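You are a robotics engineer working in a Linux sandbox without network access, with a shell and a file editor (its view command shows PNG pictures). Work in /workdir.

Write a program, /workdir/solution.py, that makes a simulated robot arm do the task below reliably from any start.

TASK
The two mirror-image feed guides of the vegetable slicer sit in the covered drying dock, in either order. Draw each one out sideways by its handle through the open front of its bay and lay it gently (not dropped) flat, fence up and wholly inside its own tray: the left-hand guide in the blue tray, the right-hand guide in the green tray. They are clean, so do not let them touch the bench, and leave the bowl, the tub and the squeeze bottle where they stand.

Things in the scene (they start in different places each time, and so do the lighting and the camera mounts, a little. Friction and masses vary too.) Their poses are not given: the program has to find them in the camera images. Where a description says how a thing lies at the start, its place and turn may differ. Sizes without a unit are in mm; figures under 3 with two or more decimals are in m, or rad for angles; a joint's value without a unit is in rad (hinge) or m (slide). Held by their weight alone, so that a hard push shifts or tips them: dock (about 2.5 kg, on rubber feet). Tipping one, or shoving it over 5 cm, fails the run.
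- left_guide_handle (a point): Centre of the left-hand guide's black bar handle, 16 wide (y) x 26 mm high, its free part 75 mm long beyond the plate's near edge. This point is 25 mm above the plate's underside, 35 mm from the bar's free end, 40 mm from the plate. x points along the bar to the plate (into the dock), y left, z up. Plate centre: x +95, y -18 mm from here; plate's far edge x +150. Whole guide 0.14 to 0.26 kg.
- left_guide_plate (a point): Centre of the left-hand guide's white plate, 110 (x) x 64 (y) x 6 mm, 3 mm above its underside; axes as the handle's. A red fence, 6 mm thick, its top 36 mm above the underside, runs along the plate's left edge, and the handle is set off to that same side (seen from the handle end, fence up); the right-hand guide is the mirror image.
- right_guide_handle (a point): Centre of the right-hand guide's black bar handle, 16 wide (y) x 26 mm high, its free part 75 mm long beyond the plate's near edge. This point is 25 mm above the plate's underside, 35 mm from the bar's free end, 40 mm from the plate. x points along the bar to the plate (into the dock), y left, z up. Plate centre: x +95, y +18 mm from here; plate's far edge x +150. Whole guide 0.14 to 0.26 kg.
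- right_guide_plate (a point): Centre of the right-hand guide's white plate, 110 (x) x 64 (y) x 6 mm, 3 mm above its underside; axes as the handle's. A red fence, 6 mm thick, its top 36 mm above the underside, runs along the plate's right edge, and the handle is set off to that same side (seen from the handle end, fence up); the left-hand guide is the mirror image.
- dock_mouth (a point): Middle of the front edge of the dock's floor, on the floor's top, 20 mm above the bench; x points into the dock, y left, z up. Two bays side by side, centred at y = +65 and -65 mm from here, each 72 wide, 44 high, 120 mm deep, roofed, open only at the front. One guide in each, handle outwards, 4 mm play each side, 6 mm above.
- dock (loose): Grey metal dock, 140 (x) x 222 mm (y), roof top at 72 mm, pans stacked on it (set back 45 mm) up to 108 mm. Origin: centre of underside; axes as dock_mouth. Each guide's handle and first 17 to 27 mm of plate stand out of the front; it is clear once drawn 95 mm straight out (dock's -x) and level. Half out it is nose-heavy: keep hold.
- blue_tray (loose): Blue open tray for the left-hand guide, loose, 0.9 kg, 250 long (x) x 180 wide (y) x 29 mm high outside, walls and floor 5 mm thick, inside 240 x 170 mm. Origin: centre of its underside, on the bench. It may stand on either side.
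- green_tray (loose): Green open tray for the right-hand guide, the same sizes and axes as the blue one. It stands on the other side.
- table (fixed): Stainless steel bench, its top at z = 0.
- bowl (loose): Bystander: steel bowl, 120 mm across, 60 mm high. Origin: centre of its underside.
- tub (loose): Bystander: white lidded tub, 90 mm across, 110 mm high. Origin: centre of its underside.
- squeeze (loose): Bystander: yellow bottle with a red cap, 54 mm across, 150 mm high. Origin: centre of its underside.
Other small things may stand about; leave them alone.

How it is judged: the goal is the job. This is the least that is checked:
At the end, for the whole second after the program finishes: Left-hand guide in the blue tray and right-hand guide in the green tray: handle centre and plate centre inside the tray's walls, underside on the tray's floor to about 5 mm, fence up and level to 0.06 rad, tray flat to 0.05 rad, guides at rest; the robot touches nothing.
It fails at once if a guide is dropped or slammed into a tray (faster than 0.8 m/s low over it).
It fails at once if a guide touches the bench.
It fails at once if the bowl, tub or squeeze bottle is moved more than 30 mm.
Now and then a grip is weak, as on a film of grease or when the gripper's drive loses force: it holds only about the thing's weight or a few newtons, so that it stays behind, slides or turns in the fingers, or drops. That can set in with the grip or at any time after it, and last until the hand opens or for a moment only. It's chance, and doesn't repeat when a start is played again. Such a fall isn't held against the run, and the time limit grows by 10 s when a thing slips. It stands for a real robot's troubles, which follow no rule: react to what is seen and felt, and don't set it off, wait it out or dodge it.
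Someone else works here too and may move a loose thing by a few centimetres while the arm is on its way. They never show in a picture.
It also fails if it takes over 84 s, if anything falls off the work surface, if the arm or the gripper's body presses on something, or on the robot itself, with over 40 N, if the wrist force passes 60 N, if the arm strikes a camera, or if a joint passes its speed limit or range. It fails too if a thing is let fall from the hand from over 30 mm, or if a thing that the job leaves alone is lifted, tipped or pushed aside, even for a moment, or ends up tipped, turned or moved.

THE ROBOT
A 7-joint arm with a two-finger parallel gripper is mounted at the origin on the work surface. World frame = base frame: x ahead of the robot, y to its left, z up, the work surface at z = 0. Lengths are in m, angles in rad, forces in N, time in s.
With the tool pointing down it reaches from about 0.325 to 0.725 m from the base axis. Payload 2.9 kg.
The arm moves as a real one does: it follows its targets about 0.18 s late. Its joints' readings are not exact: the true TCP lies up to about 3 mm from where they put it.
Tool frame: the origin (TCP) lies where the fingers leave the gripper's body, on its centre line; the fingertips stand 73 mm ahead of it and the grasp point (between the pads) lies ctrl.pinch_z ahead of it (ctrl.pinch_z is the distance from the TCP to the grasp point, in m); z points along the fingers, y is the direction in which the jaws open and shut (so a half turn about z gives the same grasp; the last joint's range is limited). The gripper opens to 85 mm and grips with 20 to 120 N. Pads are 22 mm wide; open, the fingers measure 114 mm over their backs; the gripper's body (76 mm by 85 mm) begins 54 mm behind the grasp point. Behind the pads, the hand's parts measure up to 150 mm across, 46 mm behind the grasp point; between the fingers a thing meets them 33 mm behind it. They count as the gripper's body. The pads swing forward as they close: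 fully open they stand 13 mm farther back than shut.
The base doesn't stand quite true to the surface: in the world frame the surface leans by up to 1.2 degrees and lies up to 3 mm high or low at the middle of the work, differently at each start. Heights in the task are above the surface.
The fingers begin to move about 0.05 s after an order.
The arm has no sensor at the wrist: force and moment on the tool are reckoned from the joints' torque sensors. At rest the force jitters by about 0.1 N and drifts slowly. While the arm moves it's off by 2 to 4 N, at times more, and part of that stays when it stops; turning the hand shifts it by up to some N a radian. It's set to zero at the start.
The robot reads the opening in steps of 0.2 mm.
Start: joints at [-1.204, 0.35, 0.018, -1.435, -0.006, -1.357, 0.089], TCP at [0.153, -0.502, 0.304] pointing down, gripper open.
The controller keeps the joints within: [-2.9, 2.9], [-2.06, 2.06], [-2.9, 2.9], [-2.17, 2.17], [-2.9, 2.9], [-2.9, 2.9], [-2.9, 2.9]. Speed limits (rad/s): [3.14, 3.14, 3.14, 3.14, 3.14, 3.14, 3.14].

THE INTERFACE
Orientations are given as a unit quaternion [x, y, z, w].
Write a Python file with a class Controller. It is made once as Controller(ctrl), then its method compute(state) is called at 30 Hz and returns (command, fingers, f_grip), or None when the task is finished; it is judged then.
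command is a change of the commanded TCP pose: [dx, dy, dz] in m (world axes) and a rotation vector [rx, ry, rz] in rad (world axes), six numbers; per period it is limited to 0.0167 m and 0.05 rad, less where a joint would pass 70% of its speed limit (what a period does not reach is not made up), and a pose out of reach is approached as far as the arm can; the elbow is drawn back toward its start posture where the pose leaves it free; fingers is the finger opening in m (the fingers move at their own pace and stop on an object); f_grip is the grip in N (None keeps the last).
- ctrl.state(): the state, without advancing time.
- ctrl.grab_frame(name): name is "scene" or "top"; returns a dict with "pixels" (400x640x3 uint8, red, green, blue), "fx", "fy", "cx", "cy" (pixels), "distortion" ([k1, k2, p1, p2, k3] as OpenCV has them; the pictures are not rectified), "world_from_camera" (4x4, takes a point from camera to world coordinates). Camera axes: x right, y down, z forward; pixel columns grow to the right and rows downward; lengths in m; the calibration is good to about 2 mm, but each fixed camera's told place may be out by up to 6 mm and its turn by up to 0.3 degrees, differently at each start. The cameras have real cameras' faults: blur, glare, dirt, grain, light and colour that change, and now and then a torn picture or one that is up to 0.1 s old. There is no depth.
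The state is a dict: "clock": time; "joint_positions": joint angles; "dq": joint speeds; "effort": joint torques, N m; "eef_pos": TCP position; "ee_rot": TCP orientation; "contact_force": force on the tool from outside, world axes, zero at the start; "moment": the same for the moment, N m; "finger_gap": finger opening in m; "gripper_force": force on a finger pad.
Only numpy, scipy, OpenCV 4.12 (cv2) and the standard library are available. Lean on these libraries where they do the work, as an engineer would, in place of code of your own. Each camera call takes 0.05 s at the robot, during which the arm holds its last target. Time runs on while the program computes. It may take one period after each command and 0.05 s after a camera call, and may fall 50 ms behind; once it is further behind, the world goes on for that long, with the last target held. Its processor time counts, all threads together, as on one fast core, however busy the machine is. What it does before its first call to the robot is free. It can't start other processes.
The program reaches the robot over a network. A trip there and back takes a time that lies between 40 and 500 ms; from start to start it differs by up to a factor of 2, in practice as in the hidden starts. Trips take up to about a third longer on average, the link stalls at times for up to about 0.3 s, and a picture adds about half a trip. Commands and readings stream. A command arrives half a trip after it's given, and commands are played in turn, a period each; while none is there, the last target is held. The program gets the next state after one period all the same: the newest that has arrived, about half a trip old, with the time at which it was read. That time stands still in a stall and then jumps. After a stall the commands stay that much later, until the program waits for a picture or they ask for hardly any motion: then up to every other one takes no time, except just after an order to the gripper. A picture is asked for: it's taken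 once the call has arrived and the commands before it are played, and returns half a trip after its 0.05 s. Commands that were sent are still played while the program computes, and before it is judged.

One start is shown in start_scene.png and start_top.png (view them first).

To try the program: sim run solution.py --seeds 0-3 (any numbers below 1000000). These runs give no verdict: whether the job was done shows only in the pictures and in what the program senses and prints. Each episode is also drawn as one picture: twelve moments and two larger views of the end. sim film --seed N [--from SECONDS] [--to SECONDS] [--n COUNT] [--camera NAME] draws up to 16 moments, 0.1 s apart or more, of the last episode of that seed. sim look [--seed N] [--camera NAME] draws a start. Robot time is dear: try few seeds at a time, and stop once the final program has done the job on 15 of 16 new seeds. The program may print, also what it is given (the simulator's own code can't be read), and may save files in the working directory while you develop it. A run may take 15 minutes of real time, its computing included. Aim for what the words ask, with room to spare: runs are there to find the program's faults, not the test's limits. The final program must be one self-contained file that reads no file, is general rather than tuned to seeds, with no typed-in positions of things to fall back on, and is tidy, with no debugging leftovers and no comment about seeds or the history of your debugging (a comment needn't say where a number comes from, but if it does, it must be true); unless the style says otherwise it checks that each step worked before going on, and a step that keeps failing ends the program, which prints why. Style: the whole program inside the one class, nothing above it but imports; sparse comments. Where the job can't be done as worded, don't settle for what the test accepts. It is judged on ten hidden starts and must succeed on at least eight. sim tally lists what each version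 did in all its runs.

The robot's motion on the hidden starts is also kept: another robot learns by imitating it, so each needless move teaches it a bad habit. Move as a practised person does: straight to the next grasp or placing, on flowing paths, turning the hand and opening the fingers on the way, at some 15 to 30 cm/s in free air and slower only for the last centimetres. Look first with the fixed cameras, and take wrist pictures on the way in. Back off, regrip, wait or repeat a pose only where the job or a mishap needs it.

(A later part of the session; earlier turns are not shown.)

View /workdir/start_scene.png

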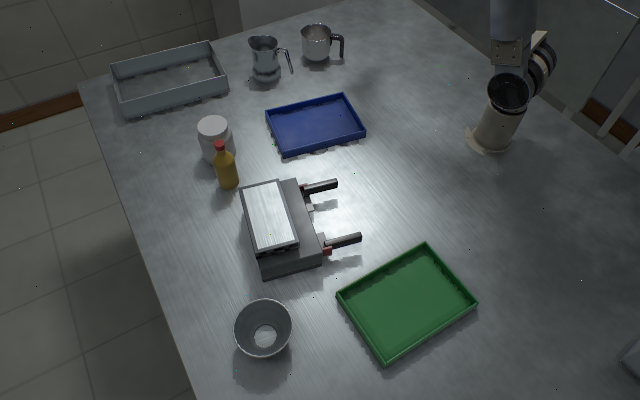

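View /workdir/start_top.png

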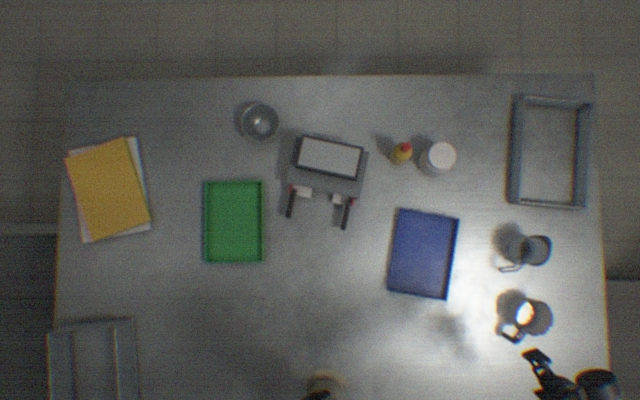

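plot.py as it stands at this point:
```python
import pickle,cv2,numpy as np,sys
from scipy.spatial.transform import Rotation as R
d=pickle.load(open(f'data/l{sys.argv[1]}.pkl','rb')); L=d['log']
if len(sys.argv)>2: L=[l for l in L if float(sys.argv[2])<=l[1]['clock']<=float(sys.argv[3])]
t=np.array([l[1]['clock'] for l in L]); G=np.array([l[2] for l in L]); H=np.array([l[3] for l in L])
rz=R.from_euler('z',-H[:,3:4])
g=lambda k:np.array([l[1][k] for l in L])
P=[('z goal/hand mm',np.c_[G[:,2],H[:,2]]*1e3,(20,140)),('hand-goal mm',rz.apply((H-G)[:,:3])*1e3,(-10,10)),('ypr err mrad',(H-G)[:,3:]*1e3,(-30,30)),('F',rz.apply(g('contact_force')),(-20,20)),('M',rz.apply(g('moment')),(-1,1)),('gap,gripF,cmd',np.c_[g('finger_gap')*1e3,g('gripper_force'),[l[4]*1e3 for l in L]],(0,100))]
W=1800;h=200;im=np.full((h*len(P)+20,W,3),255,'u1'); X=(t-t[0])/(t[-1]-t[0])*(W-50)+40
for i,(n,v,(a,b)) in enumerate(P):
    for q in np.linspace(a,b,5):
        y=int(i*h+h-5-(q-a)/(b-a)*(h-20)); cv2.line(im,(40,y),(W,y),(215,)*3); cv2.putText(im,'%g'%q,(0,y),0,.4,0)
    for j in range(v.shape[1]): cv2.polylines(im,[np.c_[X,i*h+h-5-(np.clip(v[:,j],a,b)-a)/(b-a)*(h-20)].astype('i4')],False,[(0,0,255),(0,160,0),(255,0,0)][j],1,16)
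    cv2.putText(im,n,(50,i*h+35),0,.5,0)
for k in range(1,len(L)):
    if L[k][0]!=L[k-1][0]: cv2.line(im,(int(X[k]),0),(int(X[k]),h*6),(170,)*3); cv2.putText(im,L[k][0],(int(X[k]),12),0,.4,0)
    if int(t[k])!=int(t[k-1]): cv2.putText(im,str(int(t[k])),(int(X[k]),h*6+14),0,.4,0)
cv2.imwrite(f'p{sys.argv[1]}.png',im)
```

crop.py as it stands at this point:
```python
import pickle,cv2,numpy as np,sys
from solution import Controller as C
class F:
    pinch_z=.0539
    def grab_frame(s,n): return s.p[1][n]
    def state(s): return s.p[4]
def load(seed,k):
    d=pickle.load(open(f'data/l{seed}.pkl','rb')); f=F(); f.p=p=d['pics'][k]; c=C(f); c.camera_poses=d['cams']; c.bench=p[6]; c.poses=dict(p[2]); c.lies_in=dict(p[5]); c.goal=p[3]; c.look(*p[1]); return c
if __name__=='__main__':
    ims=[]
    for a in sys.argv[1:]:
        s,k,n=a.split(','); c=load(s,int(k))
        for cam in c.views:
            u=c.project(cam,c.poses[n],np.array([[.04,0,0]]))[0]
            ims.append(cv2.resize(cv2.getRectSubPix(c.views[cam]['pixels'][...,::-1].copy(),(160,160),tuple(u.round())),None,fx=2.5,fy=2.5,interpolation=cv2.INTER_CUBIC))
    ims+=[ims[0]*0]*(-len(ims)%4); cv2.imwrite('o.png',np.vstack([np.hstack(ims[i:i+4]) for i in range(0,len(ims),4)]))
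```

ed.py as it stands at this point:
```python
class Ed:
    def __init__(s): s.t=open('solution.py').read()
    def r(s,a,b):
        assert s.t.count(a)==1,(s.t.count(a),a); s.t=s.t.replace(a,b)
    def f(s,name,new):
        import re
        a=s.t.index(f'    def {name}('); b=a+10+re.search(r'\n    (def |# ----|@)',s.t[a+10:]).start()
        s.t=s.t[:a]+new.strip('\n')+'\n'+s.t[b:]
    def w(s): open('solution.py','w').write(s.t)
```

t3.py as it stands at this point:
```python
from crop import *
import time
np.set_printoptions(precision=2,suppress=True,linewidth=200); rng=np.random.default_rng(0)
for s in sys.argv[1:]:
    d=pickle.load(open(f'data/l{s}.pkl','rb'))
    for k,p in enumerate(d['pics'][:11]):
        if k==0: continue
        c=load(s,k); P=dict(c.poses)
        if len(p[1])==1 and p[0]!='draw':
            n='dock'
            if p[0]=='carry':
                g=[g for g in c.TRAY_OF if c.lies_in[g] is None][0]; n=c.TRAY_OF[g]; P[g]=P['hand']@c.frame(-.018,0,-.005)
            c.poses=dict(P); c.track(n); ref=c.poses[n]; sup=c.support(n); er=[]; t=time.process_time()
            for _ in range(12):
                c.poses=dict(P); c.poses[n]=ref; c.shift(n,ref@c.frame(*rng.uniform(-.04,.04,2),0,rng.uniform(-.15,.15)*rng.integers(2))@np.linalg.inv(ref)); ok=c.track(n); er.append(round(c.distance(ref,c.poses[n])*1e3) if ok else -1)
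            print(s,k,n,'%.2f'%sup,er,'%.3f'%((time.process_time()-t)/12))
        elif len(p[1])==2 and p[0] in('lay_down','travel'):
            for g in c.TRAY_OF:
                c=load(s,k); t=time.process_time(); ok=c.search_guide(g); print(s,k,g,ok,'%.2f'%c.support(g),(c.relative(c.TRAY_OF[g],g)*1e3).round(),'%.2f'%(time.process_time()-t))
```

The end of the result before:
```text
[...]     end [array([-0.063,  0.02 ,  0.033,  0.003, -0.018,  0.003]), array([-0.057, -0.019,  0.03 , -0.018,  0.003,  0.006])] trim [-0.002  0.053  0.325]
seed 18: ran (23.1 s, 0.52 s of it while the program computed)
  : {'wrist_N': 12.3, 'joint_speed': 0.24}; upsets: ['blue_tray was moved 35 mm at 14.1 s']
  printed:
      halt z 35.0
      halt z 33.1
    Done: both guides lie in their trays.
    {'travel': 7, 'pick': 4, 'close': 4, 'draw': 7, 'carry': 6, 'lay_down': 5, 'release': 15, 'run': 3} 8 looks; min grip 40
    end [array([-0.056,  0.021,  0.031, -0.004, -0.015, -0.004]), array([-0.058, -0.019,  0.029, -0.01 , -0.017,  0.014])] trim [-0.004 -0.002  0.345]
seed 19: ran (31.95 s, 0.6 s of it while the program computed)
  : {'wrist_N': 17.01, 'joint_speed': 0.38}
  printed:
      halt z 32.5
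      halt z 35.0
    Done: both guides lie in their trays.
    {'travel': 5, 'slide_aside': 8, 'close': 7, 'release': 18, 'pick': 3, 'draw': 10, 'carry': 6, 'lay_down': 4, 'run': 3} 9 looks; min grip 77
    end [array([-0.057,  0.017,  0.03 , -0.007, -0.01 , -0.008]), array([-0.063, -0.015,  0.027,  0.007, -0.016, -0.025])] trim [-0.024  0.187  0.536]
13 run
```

```bash
cd /workdir; python3 plot.py 8 14.5 27; python3 plot.py 11 14.5 25; python3 crop.py 8,5,hand 8,6,hand 8,7,hand 11,5,hand 11,6,hand 11,7,hand 16,7,hand 16,19,hand
```

View /workdir/o.png

View /workdir/p8.png

View /workdir/p11.png

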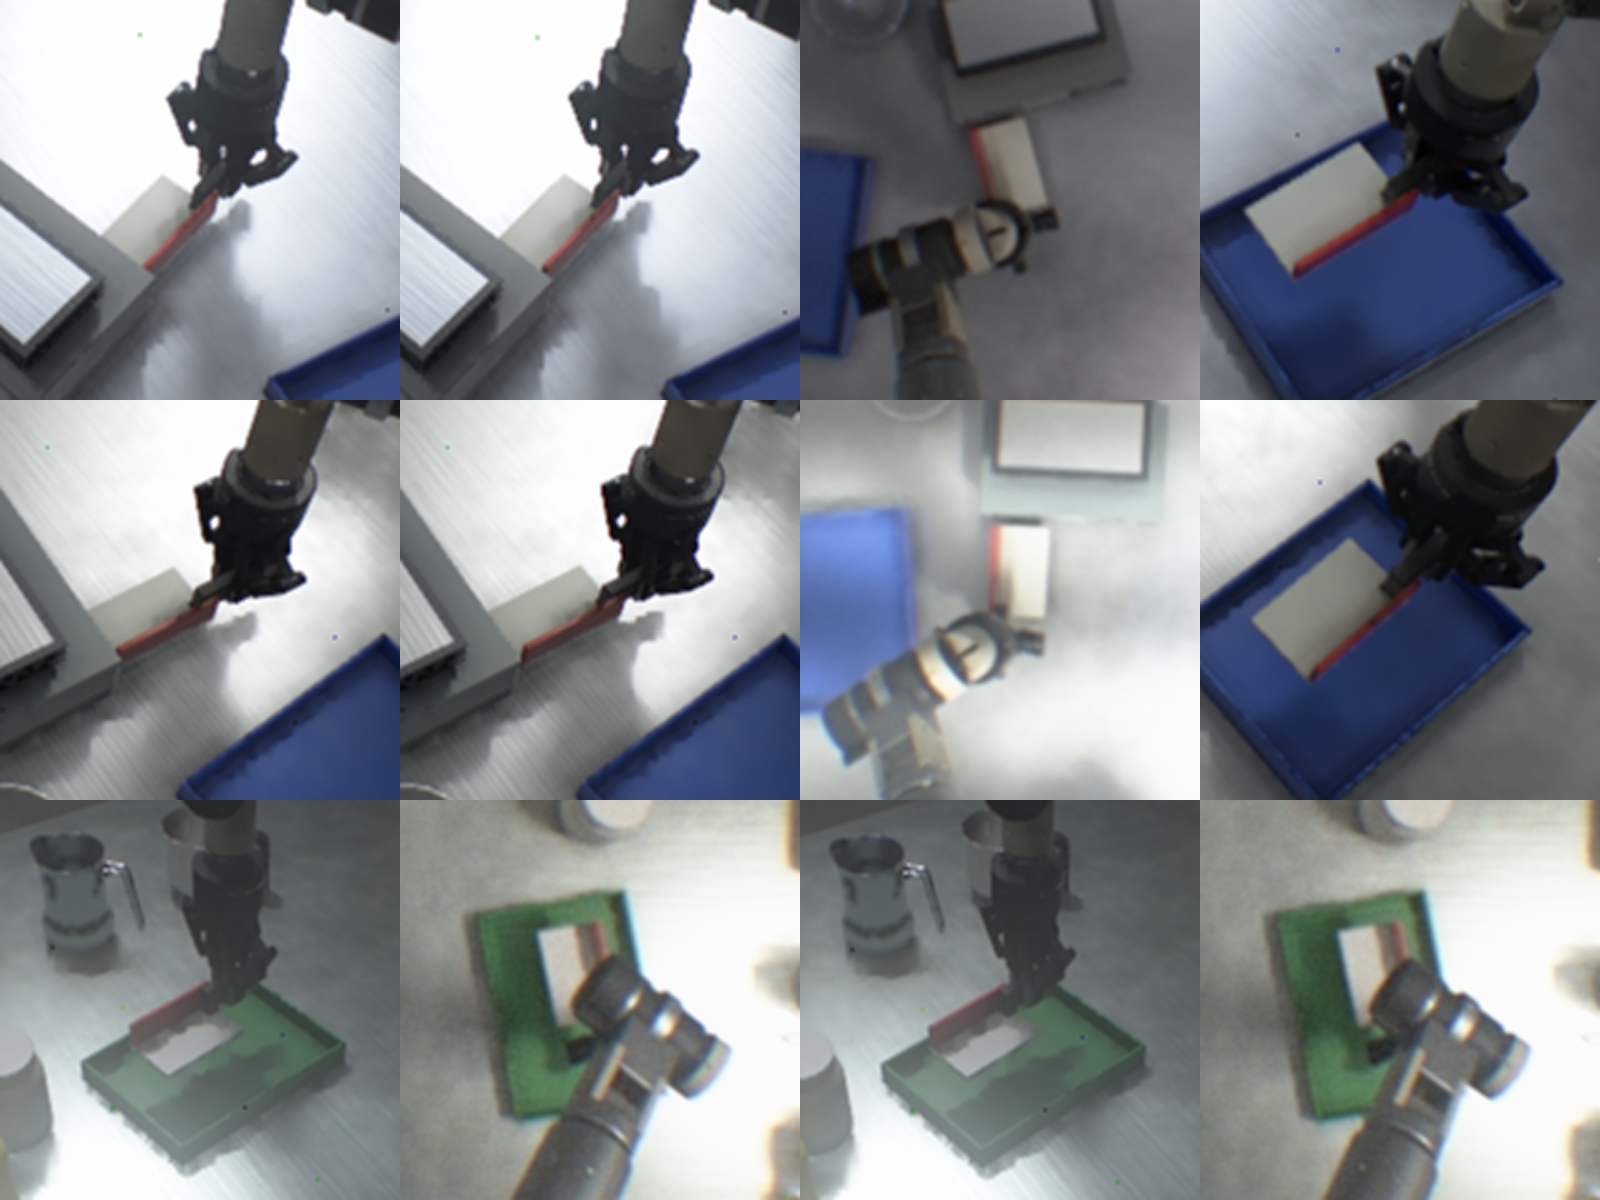

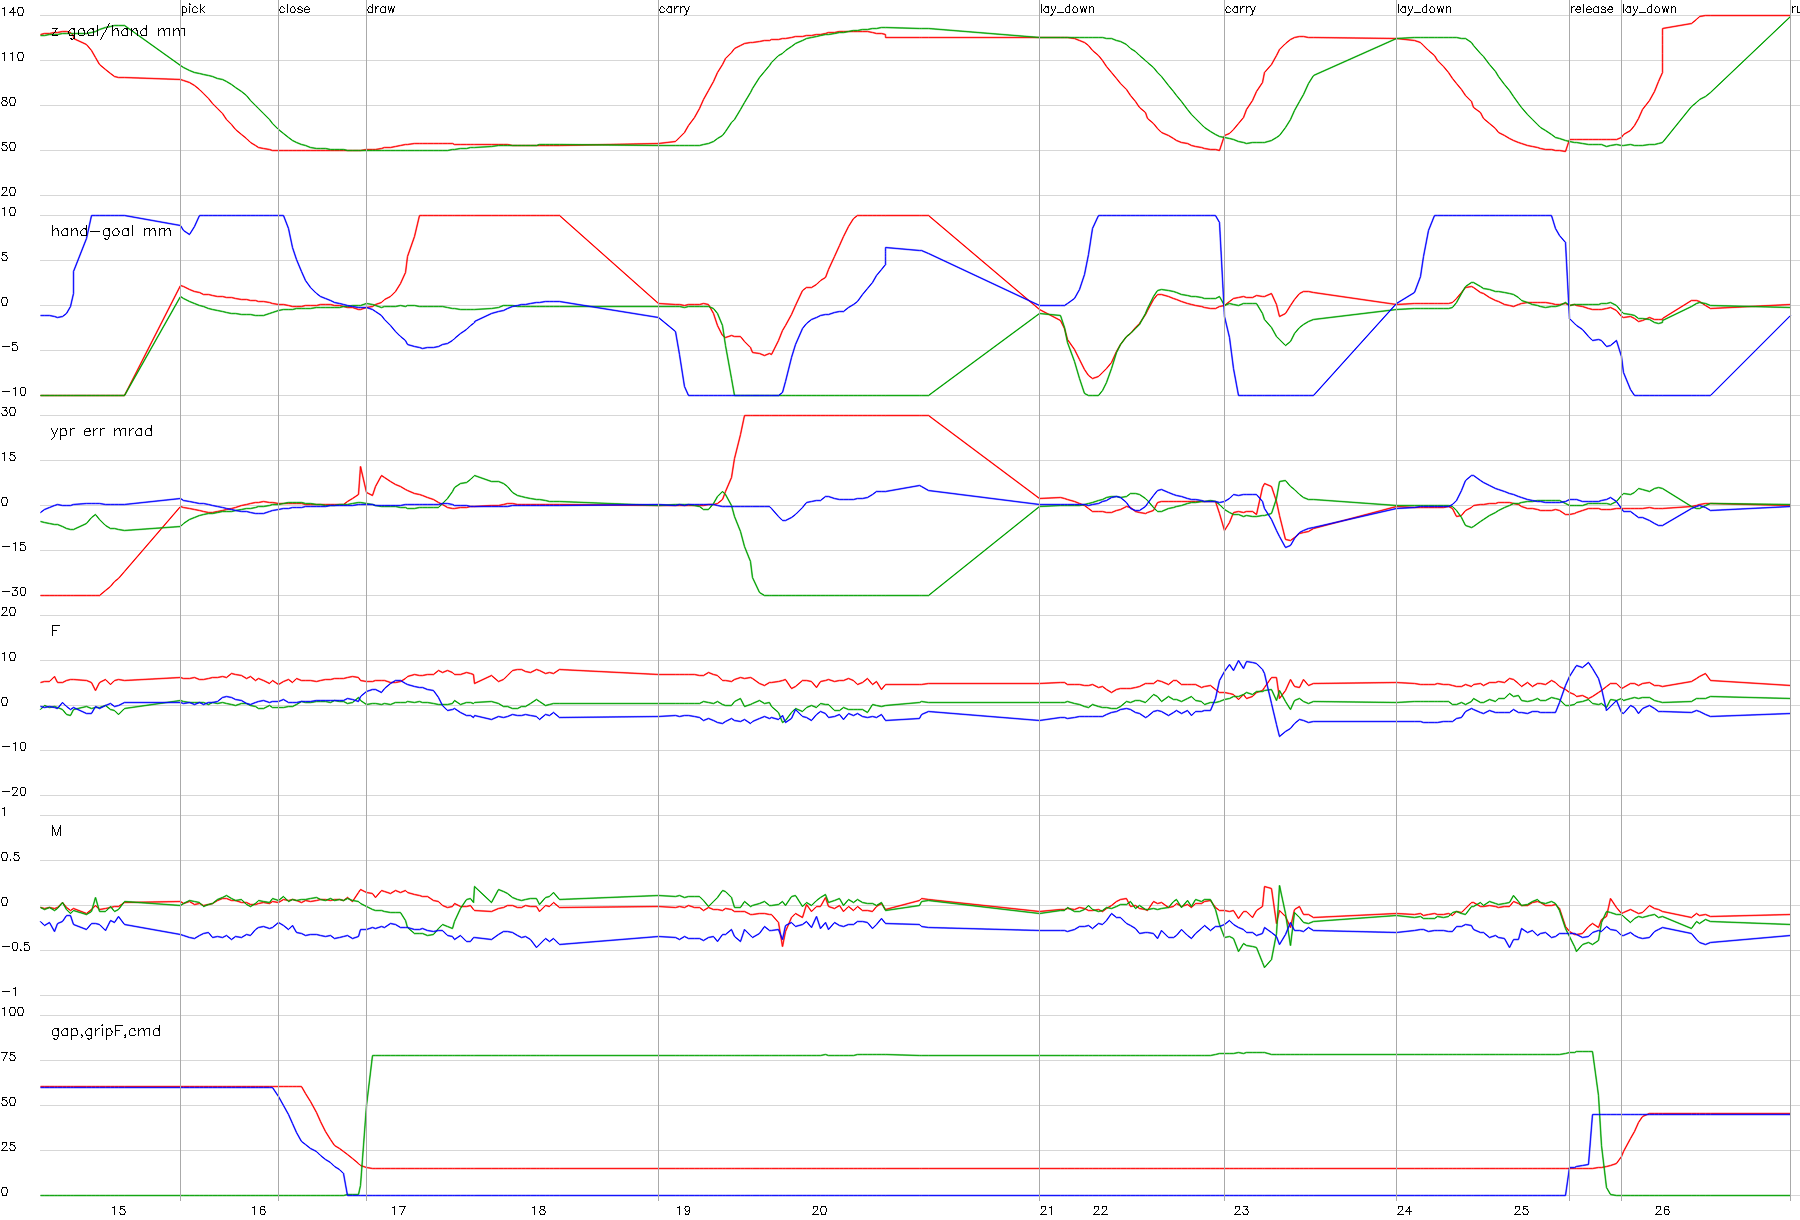

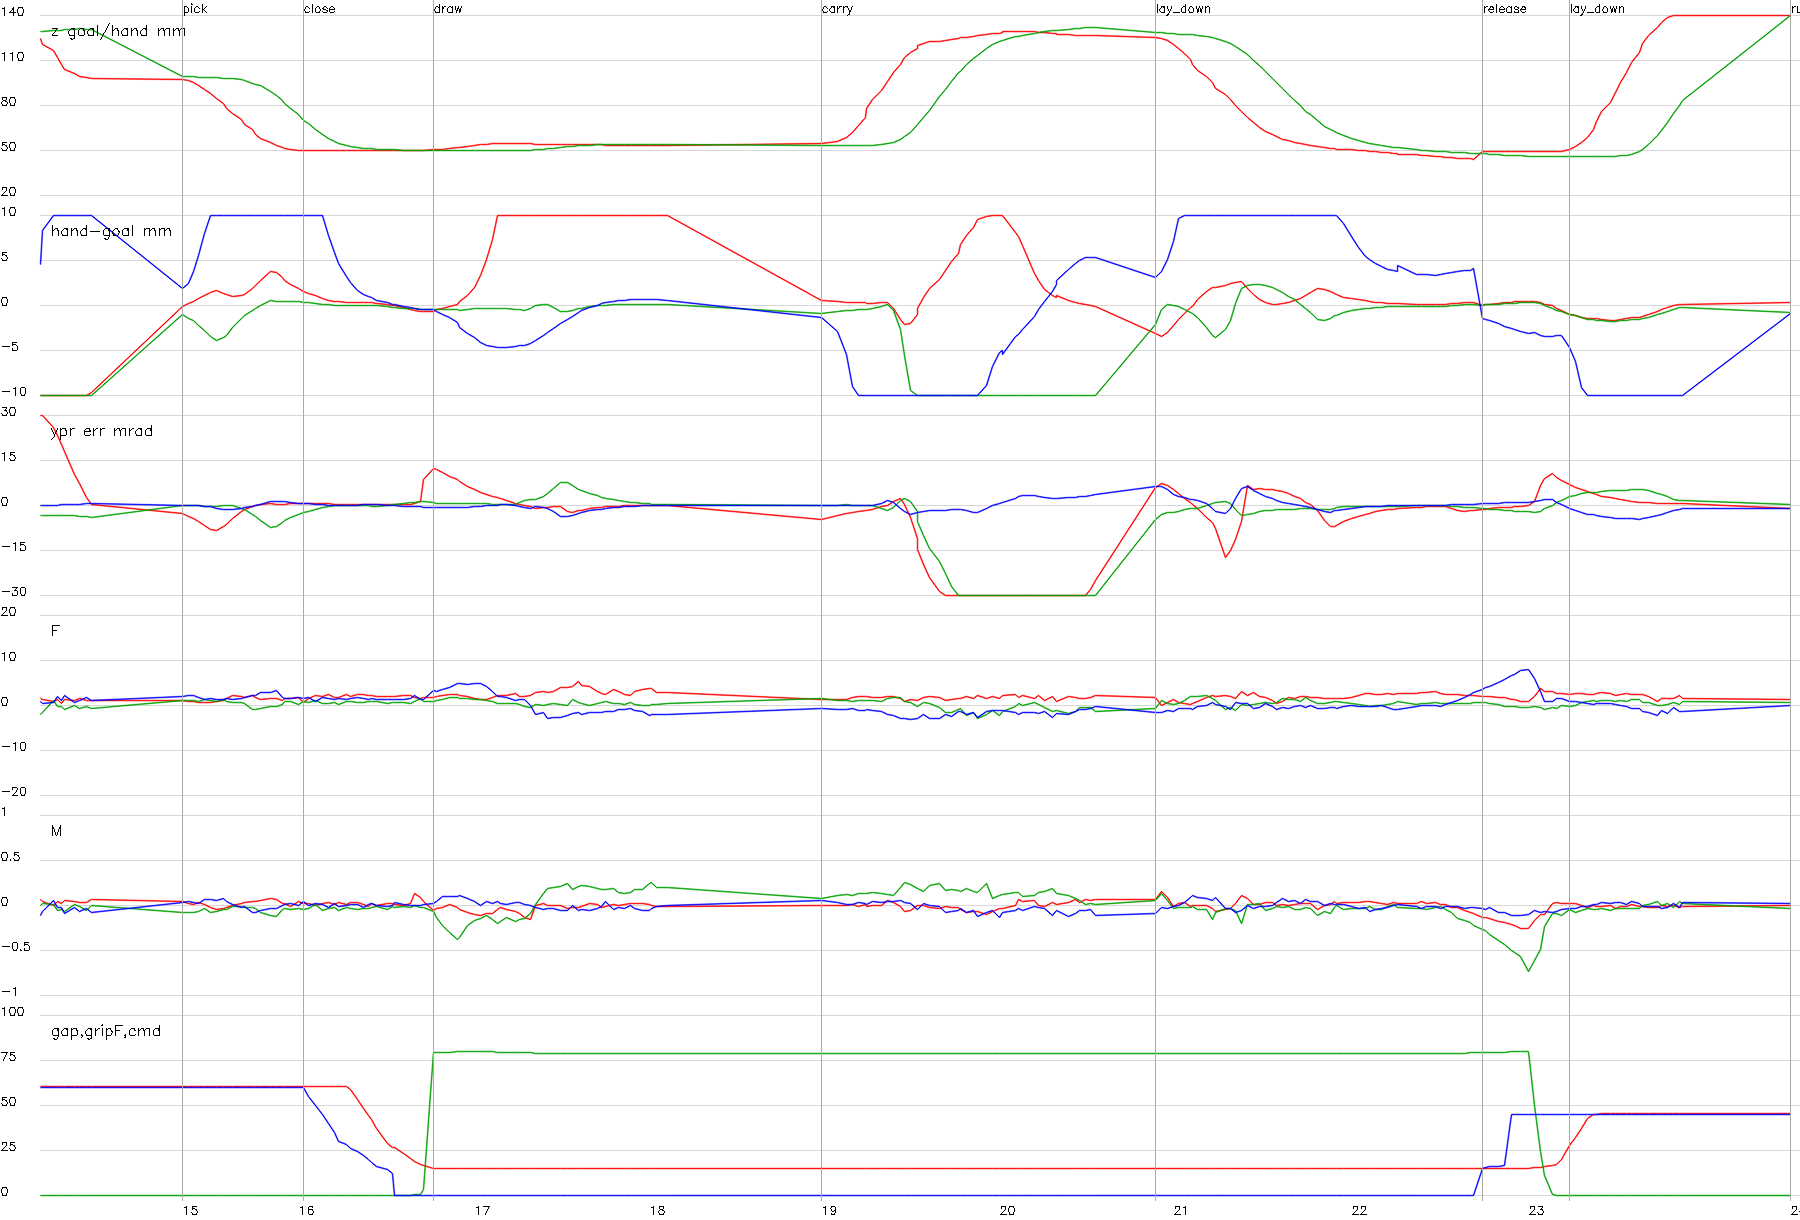

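```bash
cd /workdir; python3 - <<'E'
from ed import Ed
e=Ed()
e.r("GRIP = 80","GRIP = 50")
e.r('-25, -19), "bright")],\n        "right"','-25, -19), "white")],\n        "right"')
e.r('-25, -19), "bright")]','-25, -19), "white")]')
e.r('''                        blue=(b - np.maximum(r, g)) / grey)''','''                        blue=1.5 * (b - np.maximum(r, g)) / grey)
            view["white"] = view["bright"]''')
e.r("green=(g - np","green=1.5 * (g - np")
e.r('''            peak = np.argmax''','''            if feature == "white":
                drop = np.maximum(drop, -0.5 * drop)  # Glare on the bench can outshine the plate.
            peak = np.argmax''')
e.f('check_grasp','''
    def check_grasp(self, guide):
        """See whether the guide has slid or turned in the fingers."""
        def support_if_unmoved():
            self.poses[guide] = self.poses["hand"] @ np.linalg.inv(self.grasp)
            return self.fit_body(guide, (0.004, 0.004, 0.004, 0, 0.02), (6, 3, 2))

        if support_if_unmoved() < 0.65 or abs(self.relative(guide, "hand")[0] - self.grasp[0, 3]) > 0.012:
            self.look("scene", "top")
            unmoved = support_if_unmoved()
            start = self.poses["hand"] @ np.linalg.inv(self.frame(*self.GRASP))
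            bounds = [(-0.015, 0.06), (-0.006, 0.006), (-0.02, 0.02), (0, 0), (-0.2, 1.3), (0, 0)]
            moved = self.fit_guide(guide, start, bounds, (0.006, 0.002, 0.004, 0, 0.1))
            x, _, z, _, pitch, _ = self.relative(guide, "hand")
            turned = moved > unmoved + 0.12 and abs(pitch) > 0.15
            if moved > max(unmoved, 0.5) and (turned or abs(x - self.grasp[0, 3]) > 0.012):
                self.grasp = self.frame(x, 0, np.clip(z, 0, 0.012), pitch=pitch if turned else 0)
                self.slipped = True
        self.poses[guide] = self.frame(*self.goal) @ np.linalg.inv(self.grasp)
''')
e.r("def fit_guide(self, guide, start, bounds):","def fit_guide(self, guide, start, bounds, sigmas=(0.01, 0.01, 0.01, 0.1, 0.1, 0.15)):")
e.r("self.fit_body(guide, (0.01, 0.01, 0.01, 0.1, 0.1, 0.15), (5","self.fit_body(guide, sigmas, (5")
e.r('''        seen = score > 0.6
''','')
e.r('''                seen, after = rival > 0.6, self.poses[name]
''','''                score, after = rival, self.poses[name]
        seen = score > (0.6 if len(self.views) == 1 else 0.4)
''')
e.r('''            if self.hand()[2, 3] > rest[2, 3] + 0.016:
                self.tare = np.median(self.forces, axis=0)
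                return self.force()[2] > 7
            return self.force()[2] > 3.5
''','''            height, push = self.hand()[2, 3] - rest[2, 3], self.force()[2]
            if height > 0.016 and push < 2:
                self.tare = np.median(self.forces, axis=0)
            # A drooping nose touches early and lightly; going on down levels it in the fingers.
            return push > (10 if self.slipped or height > 0.006 else 3.5)
''')
e.r("        if self.hand()[2, 3] > rest[2, 3] + 0.016:","        if self.hand()[2, 3] > rest[2, 3] + 0.015:")
e.r('self.GRIP / 2, 1.0','0.6 * self.GRIP, 1.0')
e.w()
E
cat > t4.py <<'E'
from crop import *
np.set_printoptions(precision=2,suppress=True,linewidth=200)
for s in sys.argv[1:]:
    d=pickle.load(open(f'data/l{s}.pkl','rb'))
    for k,p in enumerate(d['pics'][:9]):
        if p[0] in('draw','carry') and len(p[1])==1:
            out=[]
            for dx,pit in((0,0),(-.02,0),(-.035,0),(0,-.2),(-.01,-.5)):
                c=load(s,k); g=[g for g in c.TRAY_OF if c.lies_in[g] is None][0]; c.grasp=c.frame(*c.GRASP); n=[]
                c.poses['hand']=c.poses['hand']@c.frame(dx,pitch=pit); c.look=lambda *a:n.append(c.support(g)); fb=c.fit_body; sc=[]
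                c.fit_body=lambda *a:(sc.append(fb(*a)),sc[-1])[1]
                c.check_grasp(g); out.append('%.2f%s %4d %5.2f'%(sc[0],'*' if n else ' ',c.grasp[0,3]*1e3-17.9,c.coords(c.grasp)[4]))
            print(s,p[0].ljust(5),' | '.join(out))
E
export OMP_NUM_THREADS=1; python3 t4.py 4 5 6 7 8 9 11 12 14 16 18 19; python3 t3.py 5 9 14 16 18
```

```text
4 draw  0.92     0  0.00 | 0.64*  -24  0.00 | 0.47*  -39  0.00 | 0.68     0  0.00 | 0.22*  -14 -0.48
4 carry 0.94     0  0.00 | 0.65     0  0.00 | 0.57*  -29  0.17 | 0.85     0  0.00 | 0.65*  -16  0.00
4 draw  0.89     0  0.00 | 0.53*  -22  0.00 | 0.49*  -37  0.00 | 0.56*   -2 -0.32 | 0.26*  -12 -0.62
4 carry 0.94     0  0.00 | 0.81*  -15  0.00 | 0.52*  -29  0.00 | 0.42*    3 -0.30 | 0.15*   -5 -0.61
5 draw  0.98     0  0.00 | 0.72     0  0.00 | 0.48*  -38  0.00 | 0.70     0  0.00 | 0.37*  -11 -0.50
5 carry 1.00     0  0.00 | 0.98*    0  0.00 | 0.50*  -30  0.00 | 0.79     0  0.00 | 0.38*   -5 -0.51
5 draw  0.81     0  0.00 | 0.75     0  0.00 | 0.50*  -28  0.00 | 0.62*    7 -0.16 | 0.26*   -3 -0.47
5 carry 0.96     0  0.00 | 0.98*    0  0.00 | 0.66     0  0.00 | 0.63*    5 -0.24 | 0.21*   -4 -0.54
6 draw  0.91     0  0.00 | 0.66     0  0.00 | 0.42*  -38  0.00 | 0.64*   -5 -0.21 | 0.24*  -13 -0.50
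6 carry 0.93     0  0.00 | 0.94*    0  0.00 | 0.58*  -36  0.00 | 0.55*   -2 -0.18 | 0.31*  -11 -0.49
6 draw  0.58*    0  0.00 | 0.54*  -12  0.00 | 0.40*  -26  0.00 | 0.49*    0  0.00 | 0.22*   -2 -0.59
6 carry 0.90     0  0.00 | 0.62*  -17  0.00 | 0.57*  -32  0.00 | 0.66     0  0.00 | 0.37*   -6 -0.47
7 draw  0.90     0  0.00 | 0.63*  -18  0.00 | 0.58*  -34  0.00 | 0.78     0  0.00 | 0.44*  -10 -0.49
7 carry 0.89     0  0.00 | 0.88     0  0.00 | 0.56*  -24  0.17 | 0.80     0  0.00 | 0.58*    3 -0.26
7 draw  0.91     0  0.00 | 0.62*    0  0.00 | 0.58*  -28  0.00 | 0.74     0  0.00 | 0.49*   -1 -0.45
7 carry 0.89     0  0.00 | 0.92*    0  0.00 | 0.46*  -30  0.00 | 0.47*    7 -0.22 | 0.20*   -2 -0.52
8 draw  0.85     0  0.00 | 0.59*  -33  0.00 | 0.32*  -46  0.00 | 0.55*    0  0.00 | 0.27*  -21 -0.42
8 carry 0.96     0  0.00 | 0.92*  -15  0.00 | 0.56*  -31  0.00 | 0.52*    4 -0.21 | 0.23*   -4 -0.51
8 draw  0.79     0  0.00 | 0.63*  -12  0.00 | 0.49*  -28  0.00 | 0.64*    0  0.00 | 0.40*   -1 -0.41
8 carry 0.88     0  0.00 | 0.62*  -29  0.00 | 0.50*  -44  0.00 | 0.65     0  0.00 | 0.41*  -19 -0.57
9 draw  0.97     0  0.00 | 0.73     0  0.00 | 0.41*  -31  0.00 | 0.84     0  0.00 | 0.35*   -4 -0.43
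9 carry 0.91     0  0.00 | 0.93*    0  0.00 | 0.46*  -31  0.00 | 0.66     0  0.00 | 0.32*   -6 -0.50
9 draw  0.92     0  0.00 | 0.75     0  0.00 | 0.61*  -28  0.00 | 0.93     0  0.00 | 0.43*   -3 -0.48
9 carry 0.97     0  0.00 | 0.95*    0  0.00 | 0.66     0  0.00 | 0.86     0  0.00 | 0.39*   -4 -0.51
11 draw  0.93     0  0.00 | 0.67     0  0.00 | 0.48*  -54  0.00 | 0.66     0  0.00 | 0.30*  -13 -0.48
11 carry 0.97     0  0.00 | 0.89     0  0.00 | 0.65     0  0.00 | 0.56*    4 -0.22 | 0.22*   -4 -0.52
11 draw  0.81     0  0.00 | 0.70     0  0.00 | 0.46*  -26  0.00 | 0.64*    0  0.00 | 0.39*   -6 -0.38
11 carry 0.93     0  0.00 | 0.65     0  0.00 | 0.63*  -44  0.00 | 0.75     0  0.00 | 0.54*  -40  0.00
12 draw  0.88     0  0.00 | 0.68     0  0.00 | 0.66*  -27  0.00 | 0.67     0  0.00 | 0.31*   -1 -0.41
12 carry 0.81     0  0.00 | 0.77*    0  0.00 | 0.45*  -33  0.00 | 0.65     0  0.00 | 0.40*   -9 -0.48
12 draw  0.77     0  0.00 | 0.58*    0  0.00 | 0.54*  -25  0.00 | 0.63*    0  0.00 | 0.32*    0 -0.46
12 carry 0.88     0  0.00 | 0.90     0  0.00 | 0.50*  -22  0.00 | 0.52*   12 -0.20 | 0.24*    2 -0.49
14 draw  0.90     0  0.00 | 0.71     0  0.00 | 0.73*  -28  0.00 | 0.70     0  0.00 | 0.33*    0 -0.42
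14 carry 0.86     0  0.00 | 0.85*    0  0.00 | 0.41*  -35  0.00 | 0.70     0  0.00 | 0.44*  -10 -0.48
14 draw  0.89     0  0.00 | 0.69     0  0.00 | 0.57*  -24  0.00 | 0.86     0  0.00 | 0.36*    1 -0.51
14 carry 0.89     0  0.00 | 0.89*    0  0.00 | 0.68     0  0.00 | 0.63*    9 -0.20 | 0.28*   -1 -0.49
16 draw  0.61*    0  0.00 | 0.43*  -20  0.00 | 0.33*  -30  0.16 | 0.47*    0  0.00 | 0.15*    0  0.00
16 carry 0.73     0  0.00 | 0.73*    0  0.00 | 0.34*  -29  0.00 | 0.67     0  0.00 | 0.42*  -11 -0.25
16 draw  0.71     0  0.00 | 0.53*  -45  0.00 | 0.49*  -48  0.00 | 0.59*  -14  0.00 | 0.30*    0  0.00
16 carry 0.82     0  0.00 | 0.79     0  0.00 | 0.43*  -23  0.00 | 0.48*   10 -0.17 | 0.21*    0 -0.47
18 draw  0.90     0  0.00 | 0.58*  -23  0.00 | 0.46*  -37  0.00 | 0.69     0  0.00 | 0.26*  -12 -0.49
18 carry 0.85     0  0.00 | 0.88*    0  0.00 | 0.48*  -27  0.00 | 0.62*    7 -0.18 | 0.25*   -1 -0.47
18 draw  0.91     0  0.00 | 0.73     0  0.00 | 0.58*  -34  0.00 | 0.73     0  0.00 | 0.34*   -6 -0.47
18 carry 0.98     0  0.00 | 0.94*    0  0.00 | 0.54*  -32  0.00 | 0.82     0  0.00 | 0.42*   -7 -0.39
19 draw  0.90     0  0.00 | 0.70     0  0.00 | 0.41*  -25  0.00 | 0.73     0  0.00 | 0.28*   -6 -0.40
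19 carry 0.84     0  0.00 | 0.83*    0  0.00 | 0.37*  -32  0.00 | 0.61*    2 -0.20 | 0.39*   -6 -0.50
19 draw  0.72     0  0.00 | 0.60*  -17  0.00 | 0.48*  -36  0.00 | 0.72     0  0.00 | 0.39*   -4 -0.47
19 carry 0.75     0  0.00 | 0.74*    0  0.00 | 0.51*  -31  0.00 | 0.59*    7 -0.21 | 0.33*   -2 -0.51
5 1 dock 0.97 [0, 0, 0, 0, 0, 2, 0, 0, 0, 0, 0, 0] 0.037
5 3 green 0.76 [7, 7, 7, 7, 7, 7, 7, 7, 7, 7, 7, 7] 0.034
5 4 dock 0.97 [0, 0, 0, 0, 0, 0, 0, 0, 0, 0, 0, 0] 0.039
5 6 blue 0.88 [2, 1, 2, 1, 1, 1, 2, 2, 1, 1, 1, 2] 0.024
5 7 left True 0.53 [  100.    56.    46. -2853.   314.   362.] 0.55
5 7 right True 0.82 [-57. -21.  28.  34.   0.   0.] 0.52
5 8 left True 0.88 [-58.  51.  28. -44.   0.   0.] 0.53
5 8 right True 0.82 [-57. -20.  28.  31.   0.   0.] 0.53
5 9 left True 0.90 [-57.  52.  28. -51.   0.   0.] 0.50
5 9 right True 0.83 [-57. -21.  28.  34.   0.   0.] 0.48
5 10 left True 0.88 [-58.  53.  28. -53.   0.   0.] 0.49
5 10 right True 0.83 [-57. -20.  28.  31.   0.   0.] 0.50
9 1 dock 0.98 [0, 0, 0, 0, 0, 0, 0, 0, 0, 0, 0, 0] 0.041
9 3 green 0.99 [0, 0, 7, 0, 1, 0, 3, 1, 0, 2, 1, 1] 0.020
9 4 dock 0.98 [0, 0, 0, 0, 0, 0, 0, 0, 0, 0, 0, 0] 0.038
9 6 blue 0.93 [0, 0, 0, 0, 0, 0, 0, 0, 0, 0, 0, 0] 0.031
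9 7 left True 0.82 [-60.  21.  28.  19.   0.   0.] 0.50
9 7 right True 0.91 [-57. -24.  28.   4.   0.   0.] 0.50
14 1 dock 1.00 [0, 0, 0, 0, 0, 0, 0, 0, 0, 0, 0, 0] 0.033
14 2 dock 0.99 [0, 0, 0, 0, 0, 0, 0, 0, 0, 0, 0, 0] 0.038
14 4 green 0.97 [1, 1, 1, 1, 1, 0, 1, 1, 1, 2, 1, 1] 0.027
14 5 dock 1.00 [0, 0, 0, 0, 0, 1, 0, 0, 2, 0, 0, 0] 0.030
14 7 blue 0.91 [0, 0, 0, 0, 0, 0, 0, 0, 0, 0, 0, 2] 0.029
14 8 left True 0.86 [-58.  20.  28. -28.   0.   0.] 0.47
14 8 right True 0.81 [-60. -14.  28.   1.   0.   0.] 0.46
16 1 dock 0.89 [0, 0, 0, 0, 0, 0, 0, 0, 0, 0, 0, 0] 0.034
16 3 blue 0.99 [0, 0, 0, 0, 0, 0, 0, 0, 0, 0, 0, 0] 0.027
16 4 dock 0.90 [0, 0, 0, 0, 0, 0, 0, 0, 0, 0, 0, 0] 0.034
16 6 green 0.39 [-1, -1, -1, -1, -1, -1, -1, -1, -1, -1, -1, -1] 0.037
16 10 green 0.39 [-1, -1, -1, -1, -1, -1, -1, -1, -1, -1, -1, -1] 0.035
18 1 dock 0.93 [1, 1, 1, 1, 1, 1, 1, 1, 1, 1, 1, 1] 0.035
18 3 green 1.00 [1, 1, 1, 1, 1, 7, 1, 1, 1, 1, 1, 1] 0.029
18 4 dock 0.91 [1, 1, 1, 1, 1, 1, 1, 1, 1, 1, 1, 1] 0.036
18 6 blue 1.00 [0, 0, 0, 0, 0, 0, 0, 0, 0, 0, 0, 0] 0.026
18 7 left True 0.78 [-57.  20.  28.   1.   0.   0.] 0.52
18 7 right True 0.87 [-58. -21.  28.   9.   0.   0.] 0.51
```

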